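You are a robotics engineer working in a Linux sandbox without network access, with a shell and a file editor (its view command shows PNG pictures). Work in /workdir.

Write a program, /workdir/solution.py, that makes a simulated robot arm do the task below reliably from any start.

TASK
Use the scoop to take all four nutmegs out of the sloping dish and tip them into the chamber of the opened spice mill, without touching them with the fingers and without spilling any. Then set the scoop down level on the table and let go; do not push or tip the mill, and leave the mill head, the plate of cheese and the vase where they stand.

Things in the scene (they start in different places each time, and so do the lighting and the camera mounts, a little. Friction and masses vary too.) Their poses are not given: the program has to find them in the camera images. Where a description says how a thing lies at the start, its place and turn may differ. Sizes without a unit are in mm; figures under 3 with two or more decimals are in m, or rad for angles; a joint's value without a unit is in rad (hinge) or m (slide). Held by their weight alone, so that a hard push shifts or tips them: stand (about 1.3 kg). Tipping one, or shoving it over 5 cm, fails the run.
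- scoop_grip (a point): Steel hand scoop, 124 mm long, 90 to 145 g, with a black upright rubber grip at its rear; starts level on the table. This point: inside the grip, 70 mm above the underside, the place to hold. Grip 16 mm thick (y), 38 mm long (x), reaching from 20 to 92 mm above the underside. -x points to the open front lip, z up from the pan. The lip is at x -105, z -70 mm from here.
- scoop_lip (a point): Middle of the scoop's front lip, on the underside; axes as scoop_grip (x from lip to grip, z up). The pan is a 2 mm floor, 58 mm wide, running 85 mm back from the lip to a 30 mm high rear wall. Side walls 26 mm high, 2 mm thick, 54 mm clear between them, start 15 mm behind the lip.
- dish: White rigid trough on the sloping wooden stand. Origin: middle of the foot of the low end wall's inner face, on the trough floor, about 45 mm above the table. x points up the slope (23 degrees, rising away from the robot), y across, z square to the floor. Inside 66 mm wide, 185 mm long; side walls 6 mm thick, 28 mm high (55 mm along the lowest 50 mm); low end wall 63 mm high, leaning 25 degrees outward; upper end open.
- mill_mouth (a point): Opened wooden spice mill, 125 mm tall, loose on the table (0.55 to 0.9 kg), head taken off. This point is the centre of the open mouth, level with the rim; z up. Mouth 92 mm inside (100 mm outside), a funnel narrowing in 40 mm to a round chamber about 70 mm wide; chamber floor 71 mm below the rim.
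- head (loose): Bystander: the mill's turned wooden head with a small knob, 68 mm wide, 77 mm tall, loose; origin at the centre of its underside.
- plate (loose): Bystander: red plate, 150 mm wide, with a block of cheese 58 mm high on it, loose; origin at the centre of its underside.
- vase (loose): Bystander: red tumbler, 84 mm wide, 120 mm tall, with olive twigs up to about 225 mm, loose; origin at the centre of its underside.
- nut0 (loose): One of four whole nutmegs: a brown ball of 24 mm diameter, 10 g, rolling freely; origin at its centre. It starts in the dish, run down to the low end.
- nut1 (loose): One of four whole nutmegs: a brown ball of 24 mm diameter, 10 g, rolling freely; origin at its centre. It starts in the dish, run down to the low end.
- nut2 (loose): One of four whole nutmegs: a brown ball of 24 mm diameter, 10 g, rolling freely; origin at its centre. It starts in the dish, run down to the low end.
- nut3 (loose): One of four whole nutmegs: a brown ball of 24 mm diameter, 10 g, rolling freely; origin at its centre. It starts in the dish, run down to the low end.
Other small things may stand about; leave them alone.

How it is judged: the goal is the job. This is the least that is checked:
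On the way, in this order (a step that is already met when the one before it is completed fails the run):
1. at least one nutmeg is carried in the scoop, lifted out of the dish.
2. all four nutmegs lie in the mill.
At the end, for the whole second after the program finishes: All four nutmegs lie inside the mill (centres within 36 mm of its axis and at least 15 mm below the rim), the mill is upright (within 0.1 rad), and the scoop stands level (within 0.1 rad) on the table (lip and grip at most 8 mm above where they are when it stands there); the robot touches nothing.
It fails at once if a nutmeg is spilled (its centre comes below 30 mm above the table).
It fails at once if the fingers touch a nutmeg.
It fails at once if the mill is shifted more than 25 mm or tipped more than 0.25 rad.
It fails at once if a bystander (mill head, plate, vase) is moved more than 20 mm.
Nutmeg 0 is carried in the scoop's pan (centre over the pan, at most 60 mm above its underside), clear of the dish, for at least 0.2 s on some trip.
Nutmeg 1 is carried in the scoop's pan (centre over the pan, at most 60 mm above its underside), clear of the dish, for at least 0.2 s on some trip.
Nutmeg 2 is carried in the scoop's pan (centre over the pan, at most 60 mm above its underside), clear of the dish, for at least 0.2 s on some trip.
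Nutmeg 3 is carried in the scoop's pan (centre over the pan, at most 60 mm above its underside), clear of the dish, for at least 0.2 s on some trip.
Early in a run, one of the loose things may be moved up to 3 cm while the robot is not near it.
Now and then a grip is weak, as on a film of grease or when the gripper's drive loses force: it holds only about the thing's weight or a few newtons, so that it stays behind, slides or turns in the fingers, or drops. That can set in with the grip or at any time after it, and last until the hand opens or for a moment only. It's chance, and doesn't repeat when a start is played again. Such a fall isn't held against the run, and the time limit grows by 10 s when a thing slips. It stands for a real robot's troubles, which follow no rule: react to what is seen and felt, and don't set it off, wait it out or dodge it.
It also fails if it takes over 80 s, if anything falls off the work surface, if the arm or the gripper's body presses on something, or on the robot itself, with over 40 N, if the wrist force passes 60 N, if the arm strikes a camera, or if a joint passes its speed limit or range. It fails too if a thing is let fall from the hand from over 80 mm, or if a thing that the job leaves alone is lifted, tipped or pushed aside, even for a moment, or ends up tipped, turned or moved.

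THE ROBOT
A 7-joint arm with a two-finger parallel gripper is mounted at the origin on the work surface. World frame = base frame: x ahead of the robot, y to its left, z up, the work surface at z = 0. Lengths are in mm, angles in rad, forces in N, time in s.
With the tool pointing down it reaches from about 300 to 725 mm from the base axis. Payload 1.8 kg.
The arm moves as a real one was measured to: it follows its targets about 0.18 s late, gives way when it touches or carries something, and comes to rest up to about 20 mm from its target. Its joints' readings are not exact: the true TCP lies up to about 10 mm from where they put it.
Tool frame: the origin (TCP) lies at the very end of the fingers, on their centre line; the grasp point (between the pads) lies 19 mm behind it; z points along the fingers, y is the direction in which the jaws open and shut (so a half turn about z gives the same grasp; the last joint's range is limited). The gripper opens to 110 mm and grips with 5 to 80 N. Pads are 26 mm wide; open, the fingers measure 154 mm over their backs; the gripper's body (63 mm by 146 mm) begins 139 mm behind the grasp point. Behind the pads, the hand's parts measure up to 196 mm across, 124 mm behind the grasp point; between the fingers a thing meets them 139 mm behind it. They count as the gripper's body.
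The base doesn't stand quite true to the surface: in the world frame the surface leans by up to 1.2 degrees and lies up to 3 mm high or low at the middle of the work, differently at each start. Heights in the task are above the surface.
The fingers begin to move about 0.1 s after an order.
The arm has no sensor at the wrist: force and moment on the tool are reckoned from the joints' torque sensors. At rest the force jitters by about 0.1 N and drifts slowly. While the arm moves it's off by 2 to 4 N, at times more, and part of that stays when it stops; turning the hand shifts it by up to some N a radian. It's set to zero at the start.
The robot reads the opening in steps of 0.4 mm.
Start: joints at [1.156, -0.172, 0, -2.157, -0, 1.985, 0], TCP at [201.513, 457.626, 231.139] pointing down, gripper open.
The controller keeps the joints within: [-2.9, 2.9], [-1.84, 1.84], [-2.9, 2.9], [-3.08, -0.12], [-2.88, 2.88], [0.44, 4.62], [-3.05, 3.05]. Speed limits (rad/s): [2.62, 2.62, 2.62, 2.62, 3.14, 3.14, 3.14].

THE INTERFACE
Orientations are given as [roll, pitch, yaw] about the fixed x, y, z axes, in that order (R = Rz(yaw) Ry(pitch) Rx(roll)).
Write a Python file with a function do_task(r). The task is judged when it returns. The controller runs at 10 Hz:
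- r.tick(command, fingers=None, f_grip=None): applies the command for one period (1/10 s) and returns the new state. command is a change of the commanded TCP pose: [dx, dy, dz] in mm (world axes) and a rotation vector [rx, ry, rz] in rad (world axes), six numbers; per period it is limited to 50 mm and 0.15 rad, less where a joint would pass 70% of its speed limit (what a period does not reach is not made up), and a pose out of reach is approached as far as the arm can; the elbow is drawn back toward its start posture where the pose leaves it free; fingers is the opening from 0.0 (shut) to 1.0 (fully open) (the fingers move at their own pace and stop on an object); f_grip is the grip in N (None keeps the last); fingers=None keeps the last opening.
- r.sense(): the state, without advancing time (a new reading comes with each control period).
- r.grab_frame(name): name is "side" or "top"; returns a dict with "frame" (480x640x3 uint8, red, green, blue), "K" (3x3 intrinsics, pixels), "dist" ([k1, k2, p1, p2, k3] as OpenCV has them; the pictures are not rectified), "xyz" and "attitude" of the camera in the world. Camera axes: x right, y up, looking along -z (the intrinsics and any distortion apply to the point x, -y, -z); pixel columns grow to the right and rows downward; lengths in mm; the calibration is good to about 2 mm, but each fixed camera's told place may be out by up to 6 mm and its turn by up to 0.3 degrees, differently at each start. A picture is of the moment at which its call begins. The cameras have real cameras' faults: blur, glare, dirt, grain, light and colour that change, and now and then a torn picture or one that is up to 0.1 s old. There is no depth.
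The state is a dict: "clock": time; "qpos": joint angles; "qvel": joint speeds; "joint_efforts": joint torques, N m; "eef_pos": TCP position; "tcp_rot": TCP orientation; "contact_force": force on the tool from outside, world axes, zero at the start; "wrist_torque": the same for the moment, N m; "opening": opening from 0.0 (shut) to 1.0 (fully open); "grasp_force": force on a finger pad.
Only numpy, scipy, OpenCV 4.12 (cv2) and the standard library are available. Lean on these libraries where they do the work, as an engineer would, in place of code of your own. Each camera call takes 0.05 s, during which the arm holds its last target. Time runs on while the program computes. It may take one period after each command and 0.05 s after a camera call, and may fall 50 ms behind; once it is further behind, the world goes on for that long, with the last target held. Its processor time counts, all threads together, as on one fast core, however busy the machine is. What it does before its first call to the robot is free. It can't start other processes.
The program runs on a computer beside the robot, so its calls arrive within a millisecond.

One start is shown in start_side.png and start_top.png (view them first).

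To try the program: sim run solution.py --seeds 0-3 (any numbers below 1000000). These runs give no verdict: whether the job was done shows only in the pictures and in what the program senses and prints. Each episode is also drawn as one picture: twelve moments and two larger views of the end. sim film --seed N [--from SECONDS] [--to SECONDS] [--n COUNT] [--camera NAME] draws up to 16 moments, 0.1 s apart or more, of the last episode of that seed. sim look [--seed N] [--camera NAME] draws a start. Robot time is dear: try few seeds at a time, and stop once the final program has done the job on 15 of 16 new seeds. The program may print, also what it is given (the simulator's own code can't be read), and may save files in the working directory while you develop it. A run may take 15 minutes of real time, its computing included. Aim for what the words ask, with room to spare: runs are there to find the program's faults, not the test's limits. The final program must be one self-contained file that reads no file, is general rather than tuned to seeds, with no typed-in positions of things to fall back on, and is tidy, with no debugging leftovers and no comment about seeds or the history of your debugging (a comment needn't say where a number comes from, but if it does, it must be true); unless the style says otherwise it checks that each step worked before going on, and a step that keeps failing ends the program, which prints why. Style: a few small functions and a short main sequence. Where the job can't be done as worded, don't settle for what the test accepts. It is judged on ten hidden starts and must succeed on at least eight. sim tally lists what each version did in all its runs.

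View /workdir/start_side.png

View /workdir/start_top.png

```bash
cd /workdir; ls -la; sim --help; nproc; python3 -V
```

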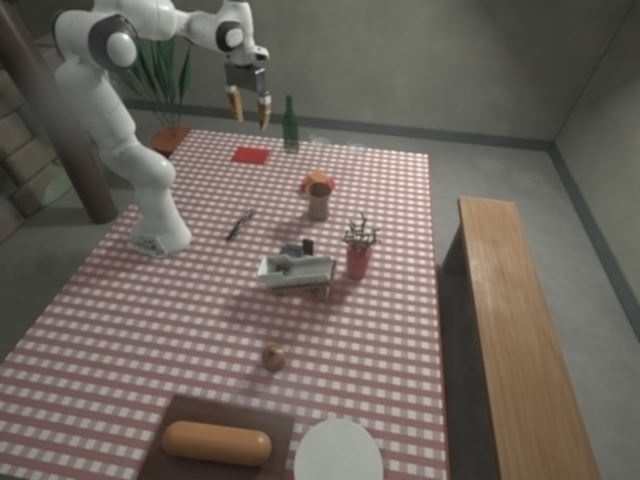

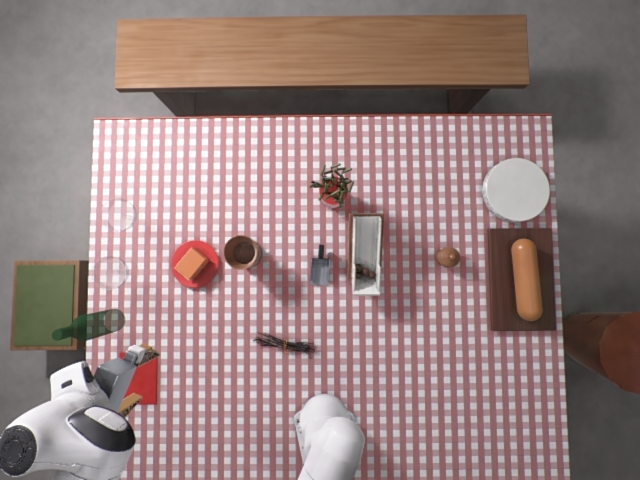

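```text
total 688
drwxr-xr-x  3 agent agent   4096 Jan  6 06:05 .
drwxr-xr-x 23 root  root    4096 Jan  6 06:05 ..
drwxr-xr-x  2 agent agent   4096 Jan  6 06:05 pics
-rw-r--r--  1 agent agent 331332 Jan  1  1970 start_side.png
-rw-r--r--  1 agent agent 357470 Jan  1  1970 start_top.png
usage: sim [-h] {run,look,film,tally} ...

positional arguments:
  {run,look,film,tally}

options:
  -h, --help            show this help message and exit
4
Python 3.13.15
```

```bash
cd /workdir; for c in run look film tally; do sim $c --help; done; ls pics; python3 -c "import cv2,scipy,numpy;print(cv2.__version__,scipy.__version__,numpy.__version__)"; pip list 2>/dev/null; sim look --seed 1 --camera top; sim look --seed 2; ls pics
```

```text
usage: sim run [-h] [--seeds SEEDS] [--film] program

positional arguments:
  program

options:
  -h, --help     show this help message and exit
  --seeds SEEDS
  --film
usage: sim look [-h] [--seed SEED] [--camera CAMERA]

options:
  -h, --help       show this help message and exit
  --seed SEED
  --camera CAMERA
usage: sim film [-h] [--seed SEED] [--from START] [--to STOP] [--n N]
                [--camera CAMERA]

options:
  -h, --help       show this help message and exit
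  --seed SEED
  --from START
  --to STOP
  --n N
  --camera CAMERA
usage: sim tally [-h] [program]

positional arguments:
  program

options:
  -h, --help  show this help message and exit
4.12.0 1.16.1 2.3.5
picture: /workdir/pics/look_1.png
picture: /workdir/pics/look_2.png
look_1.png
look_2.png
```

```bash
cd /workdir; mkdir -p data; cat > cap.py <<'E'
import pickle, os, time
def do_task(r):
    d={'s':r.sense(),'top':[r.grab_frame('top') for _ in range(5)],'side':[r.grab_frame('side') for _ in range(5)]}
    n=len([f for f in os.listdir('/workdir/data') if f.startswith('cap')])
    pickle.dump(d,open(f'/workdir/data/cap{n}.pkl','wb'))
    print(n,d['s'])
    for c in('top','side'): print({k:v for k,v in d[c][0].items() if k!='frame'})
E
time sim run cap.py --seeds 0-1; ls data pics
```

View /workdir/pics/look_1.png

View /workdir/pics/look_2.png

```text
seed 0: ran (1.8 s)
  peaks (forces smoothed over 0.04 s; joint_speed as a share of its limit): {'wrist_N': 0.04, 'joint_speed': 0.0}
  printed:
    1 {'clock': 0.0, 'qpos': array([ 1.15599864e+00, -1.68875693e-01,  2.37517832e-06, -2.15618571e+00,
            1.96647494e-07,  1.98540892e+00,  2.03658526e-06]), 'qvel': array([-0.001573  , -0.00080743, -0.00146489, -0.00012282,  0.00065215,
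            0.00263132,  0.00028696]), 'joint_efforts': array([ -0.14261924, -27.63799638,  -0.30863017,  25.18072062,
             0.73159408,   2.62390482,  -0.04655504]), 'eef_pos': array([201.54159052, 457.69089953, 229.99413396]), 'tcp_rot': array([3.14159243e+00, 1.90109868e-03, 1.15599887e+00]), 'contact_force': array([0., 0., 0.]), 'wrist_torque': array([-0.00350954, -0.0022701 , -0.00527891]), 'grasp_force': 0.0, 'opening': 1.0002533936651583}
    {'K': array([[391.42,   0.  , 319.06],
           [  0.  , 390.97, 238.53],
           [  0.  ,   0.  ,   1.  ]]), 'dist': array([-0.05472,  0.0615 ,  0.0004 ,  0.00075, -0.02051]), 'xyz': array([ 446.10324002,  -17.58605603, 1235.52150059]), 'attitude': array([ 0.1039991 ,  0.00906734, -1.5781411 ])}
    {'K': array([[349.69333333,   0.        , 320.84666667],
           [  0.        , 349.48      , 244.40666667],
           [  0.        ,   0.        ,   1.        ]]), 'dist': array([0., 0., 0., 0., 0.]), 'xyz': array([ 685.22707151, -775.01619584,  927.49433491]), 'attitude': array([ 0.75495515, -0.00700621,  0.1626008 ])}
seed 1: ran (1.8 s)
  peaks (forces smoothed over 0.04 s; joint_speed as a share of its limit): {'wrist_N': 0.06, 'joint_speed': 0.0}
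  printed:
    0 {'clock': 0.0, 'qpos': array([ 1.15600045e+00, -1.68839133e-01,  1.75998281e-06, -2.15618414e+00,
            4.93244766e-07,  1.98543169e+00, -6.99215712e-07]), 'qvel': array([-0.00157366,  0.00014098,  0.00212778,  0.00144019,  0.00125558,
            0.00117768,  0.00077379]), 'joint_efforts': array([ -0.42133541, -27.10894471,  -0.63209836,  25.31207463,
             0.73111944,   2.68363766,  -0.04735237]), 'eef_pos': array([201.54290492, 457.69561081, 229.97857726]), 'tcp_rot': array([-3.14159250e+00,  1.91331625e-03,  1.15600268e+00]), 'contact_force': array([0., 0., 0.]), 'wrist_torque': array([ 0.00520928, -0.01191858,  0.00352623]), 'grasp_force': 0.0, 'opening': 1.0002533936651583}
    {'K': array([[391.42,   0.  , 319.06],
           [  0.  , 390.97, 238.53],
           [  0.  ,   0.  ,   1.  ]]), 'dist': array([-0.05472,  0.0615 ,  0.0004 ,  0.00075, -0.02051]), 'xyz': array([ 448.96210229,    8.1170923 , 1255.86349382]), 'attitude': array([ 9.72744950e-02,  1.54406414e-03, -1.59090775e+00])}
    {'K': array([[349.69333333,   0.        , 320.84666667],
           [  0.        , 349.48      , 244.40666667],
           [  0.        ,   0.        ,   1.        ]]), 'dist': array([0., 0., 0., 0., 0.]), 'xyz': array([ 700.16394139, -749.27542034,  946.34818138]), 'attitude': array([0.73366077, 0.03639981, 0.13637464])}
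2 run
data:
cap0.pkl
cap1.pkl

pics:
look_1.png
look_2.png

real	0m34.783s
user	0m0.071s
sys	0m0.027s
```

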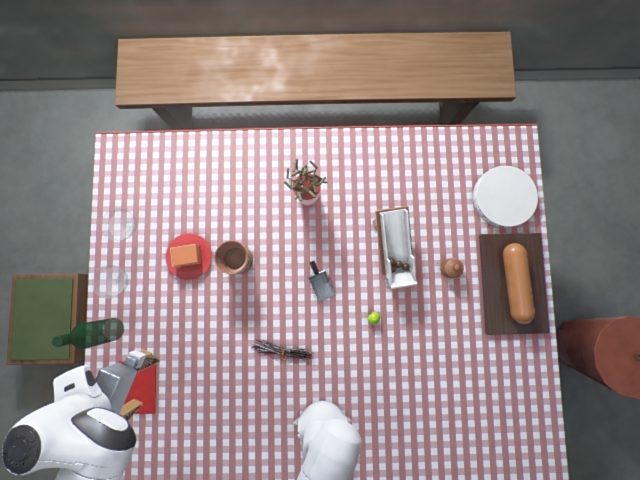

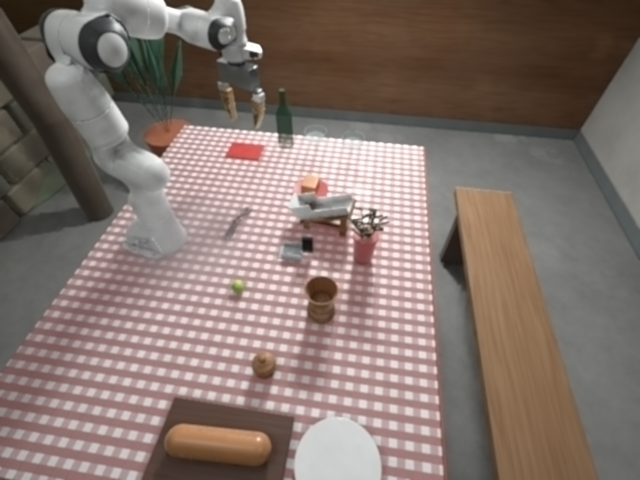

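```bash
cd /workdir; rm data/*; cat > cap.py <<'E'
import pickle, os, time
def do_task(r):
    d={'s':r.sense(),'top':[r.grab_frame('top') for _ in range(5)],'side':[r.grab_frame('side') for _ in range(5)]}
    n='%d'%abs(d['top'][0]['xyz'][0]*1000)
    pickle.dump(d,open(f'/workdir/data/cap{n}.pkl','wb'))
    print(n)
E
sim run cap.py --seeds 0-19 > cap.log; python3 - <<'E'
import re,os
t=open('/workdir/cap.log').read()
for s,n in re.findall(r'seed (\d+):.*?printed:\s+(\d+)',t,re.S): os.rename(f'/workdir/data/cap{n}.pkl',f'/workdir/data/s{s}.pkl')
E
ls data
cat > mont.py <<'E'
import pickle,cv2,numpy as np
for cam,(x0,y0,w,h) in dict(top=(160,150,320,200),side=(200,160,220,220)).items():
  for k in range(2):
    ims=[]
    for s in range(k*10,k*10+9):
        d=pickle.load(open(f'data/s{s}.pkl','rb'))
        im=np.median([f['frame'] for f in d[cam]],0).astype(np.uint8)[y0:y0+h,x0:x0+w,::-1]
        ims.append(cv2.resize(im,None,fx=2,fy=2,interpolation=cv2.INTER_CUBIC))
    cv2.imwrite(f'pics/m_{cam}{k}.png',np.vstack([np.hstack(ims[i:i+3]) for i in (0,3,6)]))
E
python3 mont.py
```

View /workdir/pics/m_top0.png

View /workdir/pics/m_side0.png

View /workdir/pics/m_top1.png

```text
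s0.pkl
s1.pkl
s10.pkl
s11.pkl
s12.pkl
s13.pkl
s14.pkl
s15.pkl
s16.pkl
s17.pkl
s18.pkl
s19.pkl
s2.pkl
s3.pkl
s4.pkl
s5.pkl
s6.pkl
s7.pkl
s8.pkl
s9.pkl
```

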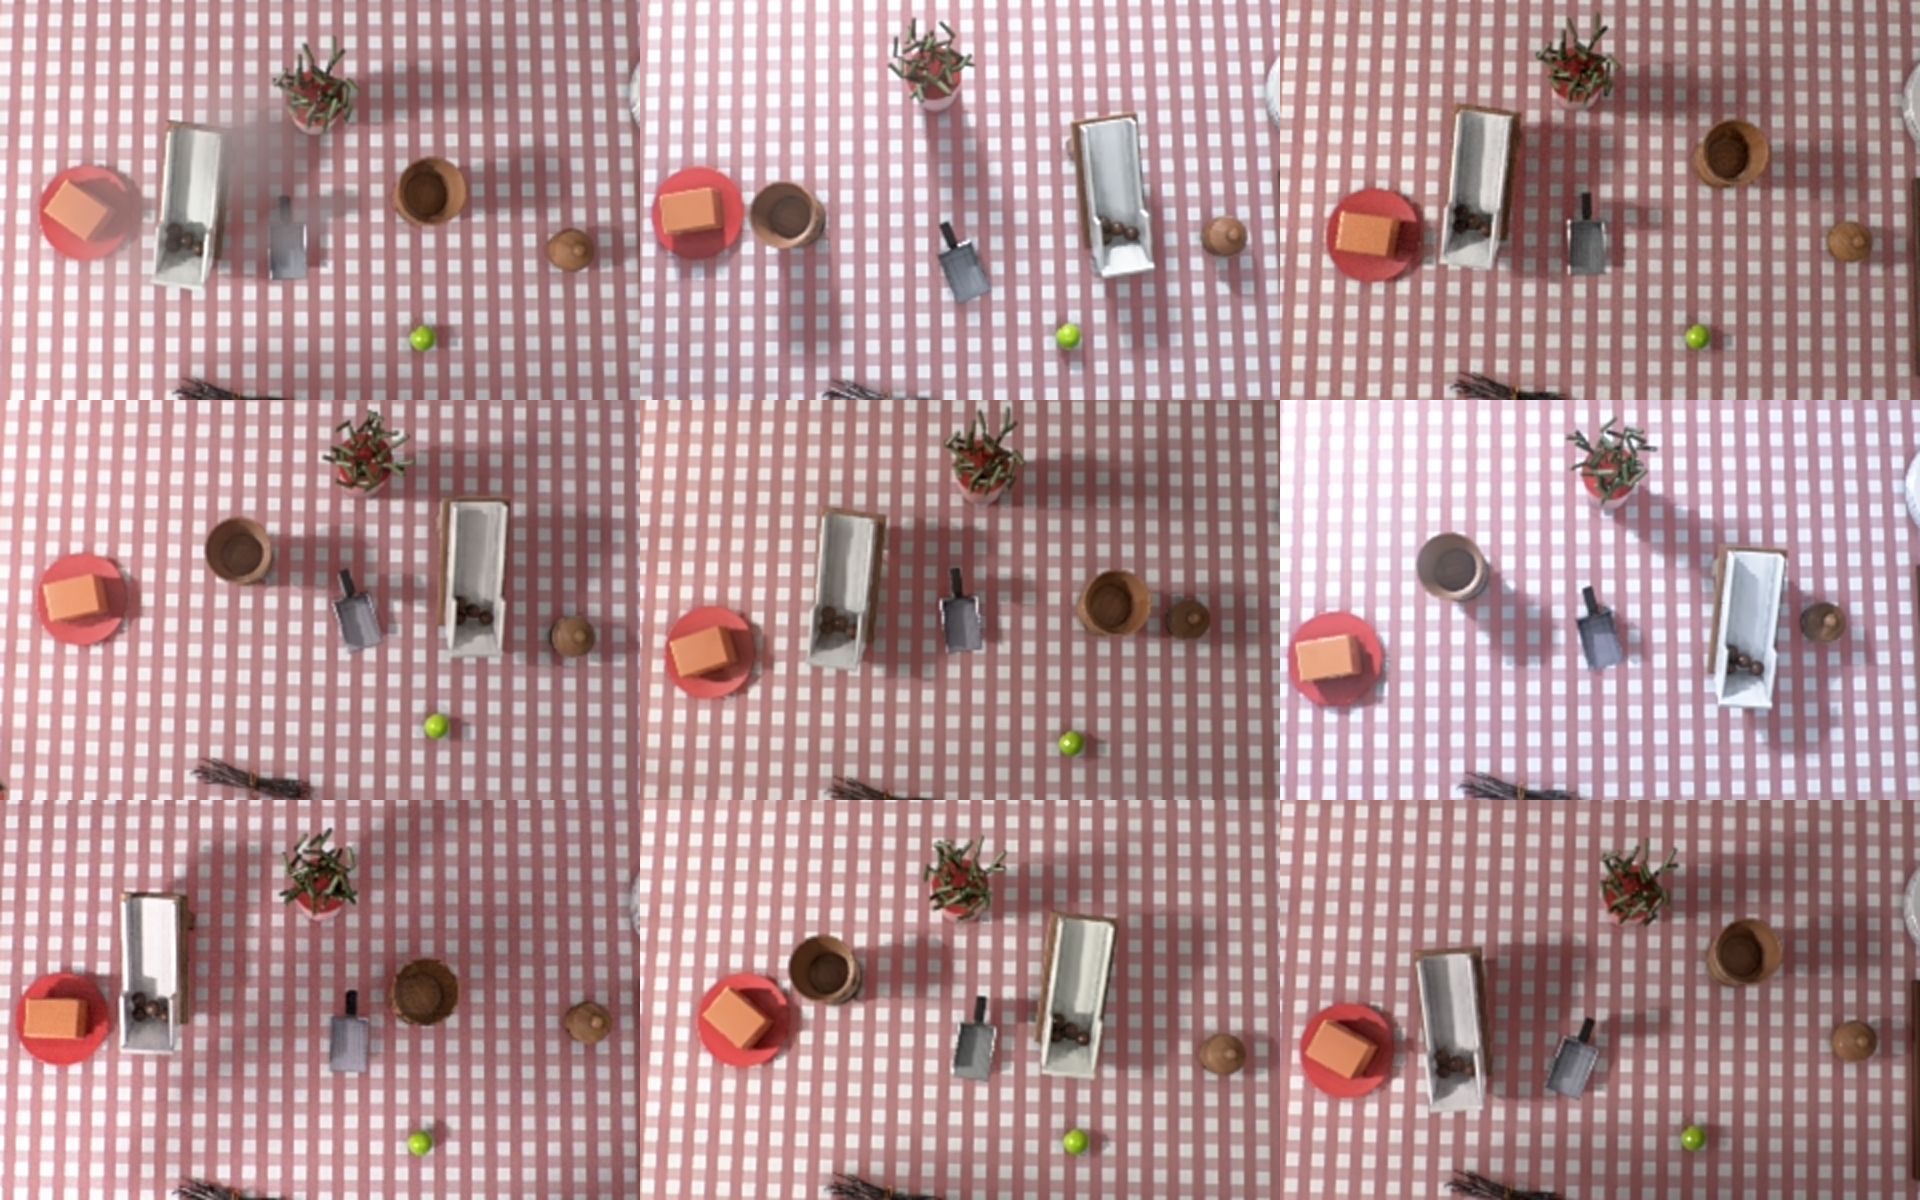

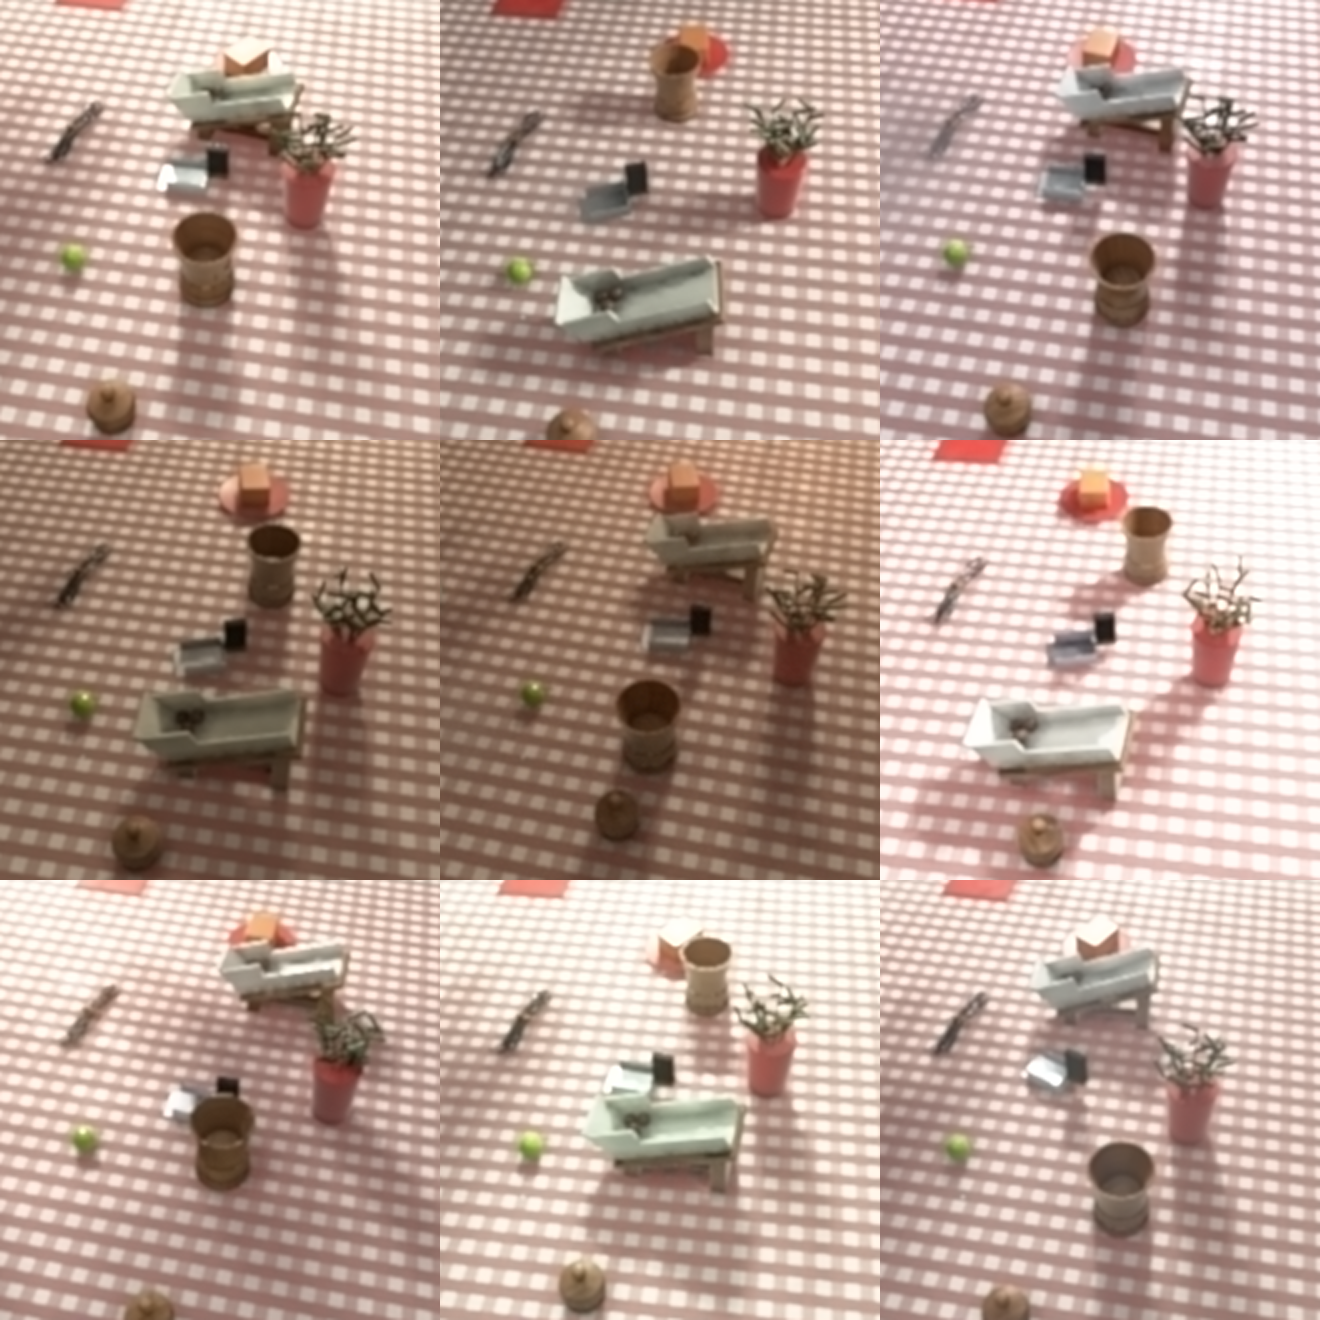

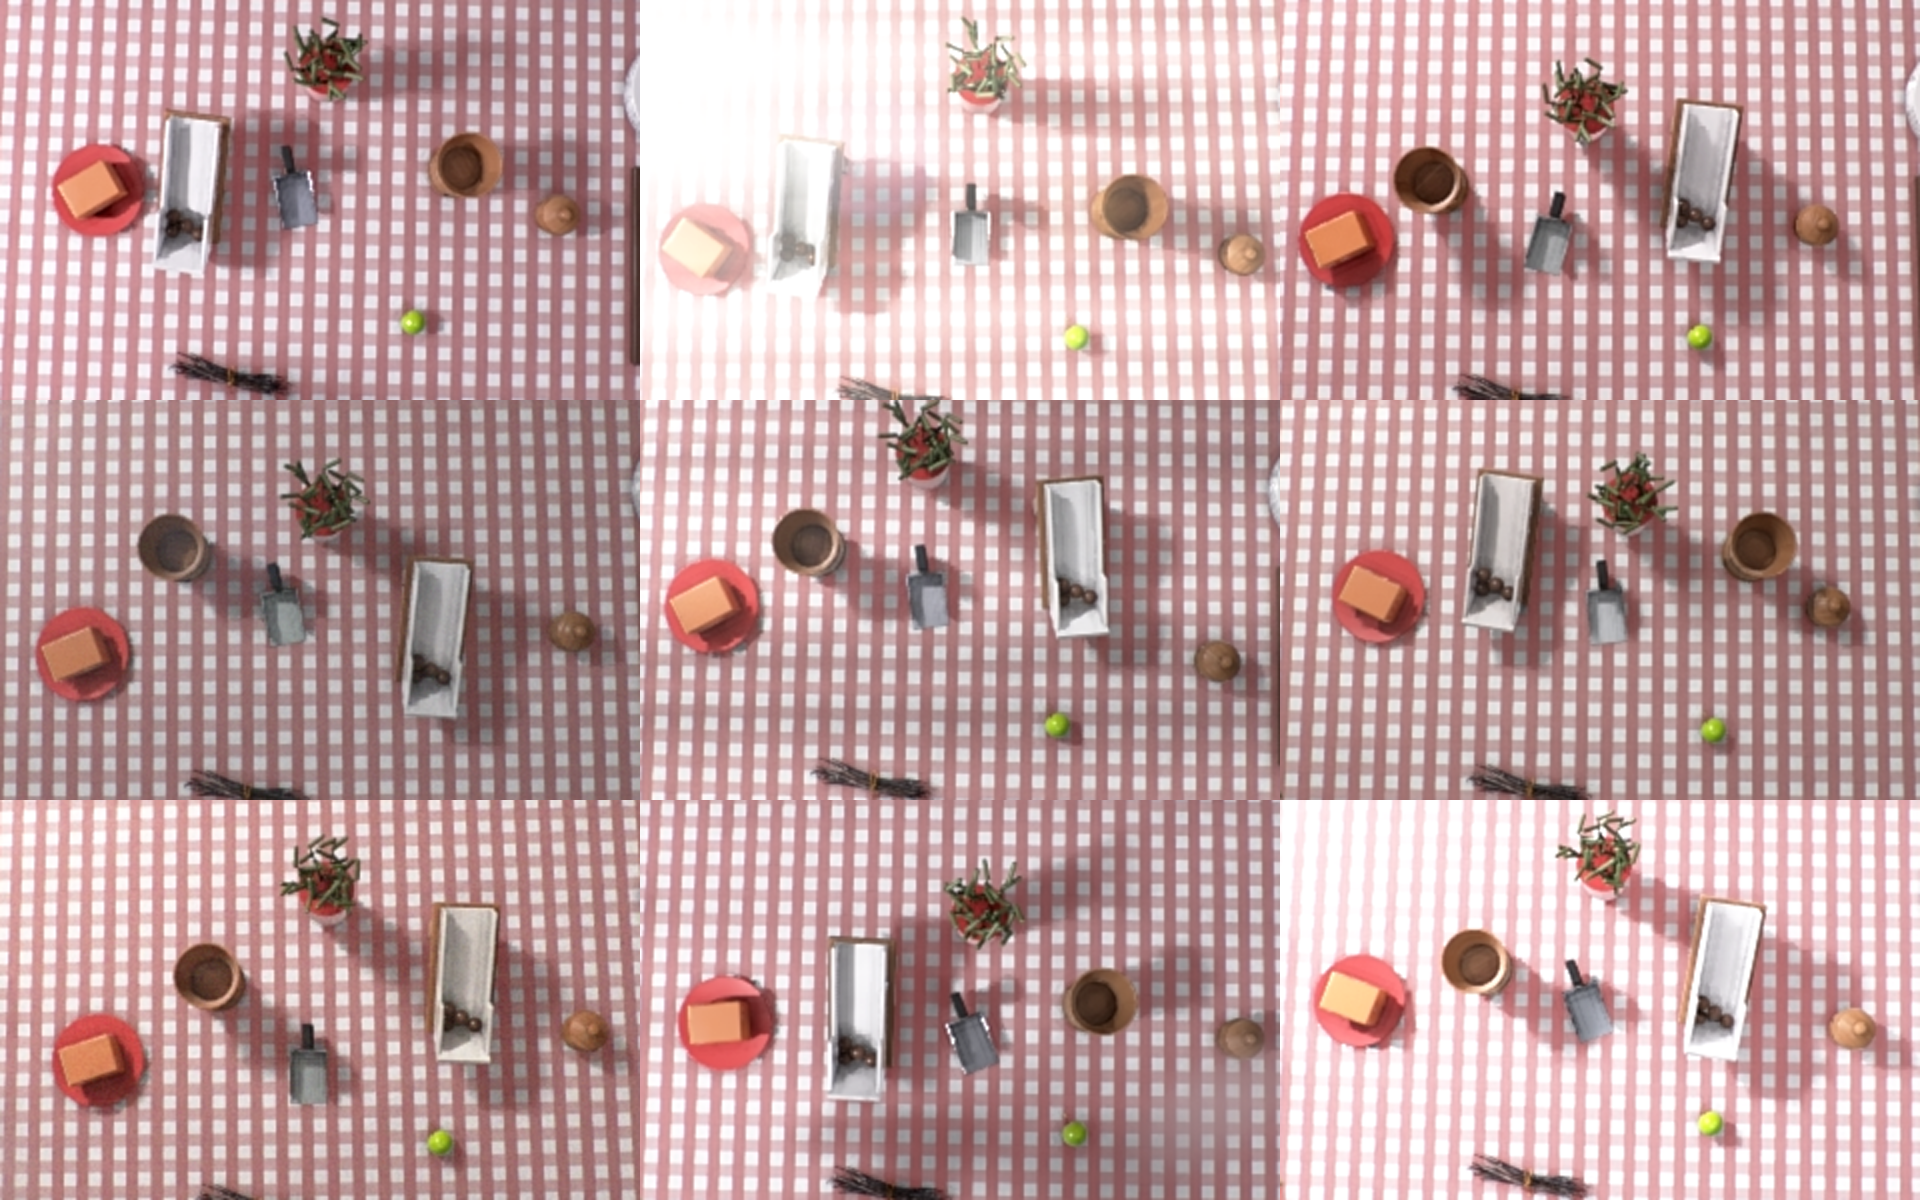

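```bash
cd /workdir; cat > zoom.py <<'E'
import pickle,cv2,numpy as np
def z(s,cam,x0,y0,w,h,f):
    d=pickle.load(open(f'data/s{s}.pkl','rb'))
    im=np.median([f['frame'] for f in d[cam]],0).astype(np.uint8)[y0:y0+h,x0:x0+w,::-1]
    return cv2.resize(im,None,fx=f,fy=f,interpolation=cv2.INTER_CUBIC)
cv2.imwrite('pics/z.png',np.vstack([np.hstack([z(7,'top',300,195,120,110,7),z(11,'top',215,205,120,110,7)]),np.hstack([z(1,'side',245,230,120,110,7),z(5,'side',235,230,120,110,7)])]))
for s in range(20):
    d=pickle.load(open(f'data/s{s}.pkl','rb'))
    print(s,[int(f['frame'].mean()) for f in d['top']],np.std([f['frame'] for f in d['top']],0).mean().round(1),[int(f['frame'].mean()) for f in d['side']],d['top'][0]['xyz'].round(),d['side'][0]['xyz'].round())
E
python3 zoom.py
```

View /workdir/pics/z.png

```text
0 [127, 127, 127, 127, 127] 0.3 [122, 122, 122, 122, 122] [ 446.  -18. 1236.] [ 685. -775.  927.]
1 [139, 139, 139, 139, 124] 6.1 [116, 116, 116, 116, 115] [ 449.    8. 1256.] [ 700. -749.  946.]
2 [109, 129, 110, 109, 96] 11.2 [118, 118, 116, 114, 119] [ 435.    6. 1258.] [ 677. -760.  959.]
3 [119, 133, 124, 124, 126] 4.8 [91, 91, 94, 91, 91] [ 428.   -0. 1256.] [ 646. -746.  929.]
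4 [80, 111, 111, 129, 105] 16.5 [73, 73, 77, 73, 71] [ 444.   -2. 1262.] [ 711. -774.  966.]
5 [158, 152, 152, 152, 152] 2.1 [168, 171, 172, 172, 176] [ 439.   -3. 1244.] [ 668. -770.  939.]
6 [128, 127, 127, 128, 130] 4.3 [135, 130, 136, 135, 134] [ 483.  -12. 1251.] [ 699. -767.  945.]
7 [122, 128, 122, 122, 122] 2.2 [151, 153, 149, 151, 149] [ 413.  -23. 1238.] [ 658. -784.  944.]
8 [81, 110, 101, 104, 89] 11.7 [125, 124, 125, 125, 122] [ 469.   17. 1250.] [ 706. -761.  972.]
9 [175, 181, 181, 181, 181] 4.5 [119, 119, 119, 119, 119] [ 455.   15. 1259.] [ 711. -741.  959.]
10 [133, 116, 112, 133, 137] 10.2 [80, 80, 79, 76, 80] [ 482.  -13. 1267.] [ 715. -753.  966.]
11 [194, 190, 173, 196, 189] 16.7 [128, 123, 127, 128, 127] [ 425.    7. 1261.] [ 684. -760.  979.]
12 [125, 143, 167, 141, 143] 13.7 [106, 106, 105, 106, 105] [ 431.   25. 1247.] [ 655. -737.  976.]
13 [110, 111, 110, 95, 110] 6.8 [80, 80, 80, 80, 82] [ 477.   -3. 1262.] [ 683. -763.  959.]
14 [130, 129, 131, 124, 163] 17.3 [146, 146, 145, 145, 146] [ 448.   16. 1250.] [ 667. -761.  958.]
15 [125, 120, 110, 124, 125] 5.5 [113, 113, 113, 113, 111] [ 431.   -9. 1256.] [ 676. -768.  950.]
16 [131, 134, 121, 151, 112] 13.5 [130, 130, 129, 130, 130] [ 443.   -6. 1259.] [ 705. -768.  948.]
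17 [108, 148, 114, 130, 130] 14.5 [124, 124, 122, 120, 124] [ 4.610e+02 -1.000e+00  1.245e+03] [ 676. -787.  926.]
18 [165, 177, 177, 181, 176] 5.5 [167, 166, 166, 167, 167] [ 428.  -15. 1257.] [ 657. -758.  969.]
19 [111, 120, 111, 111, 111] 3.6 [119, 119, 119, 119, 119] [ 448.  -14. 1252.] [ 672. -774.  952.]
```

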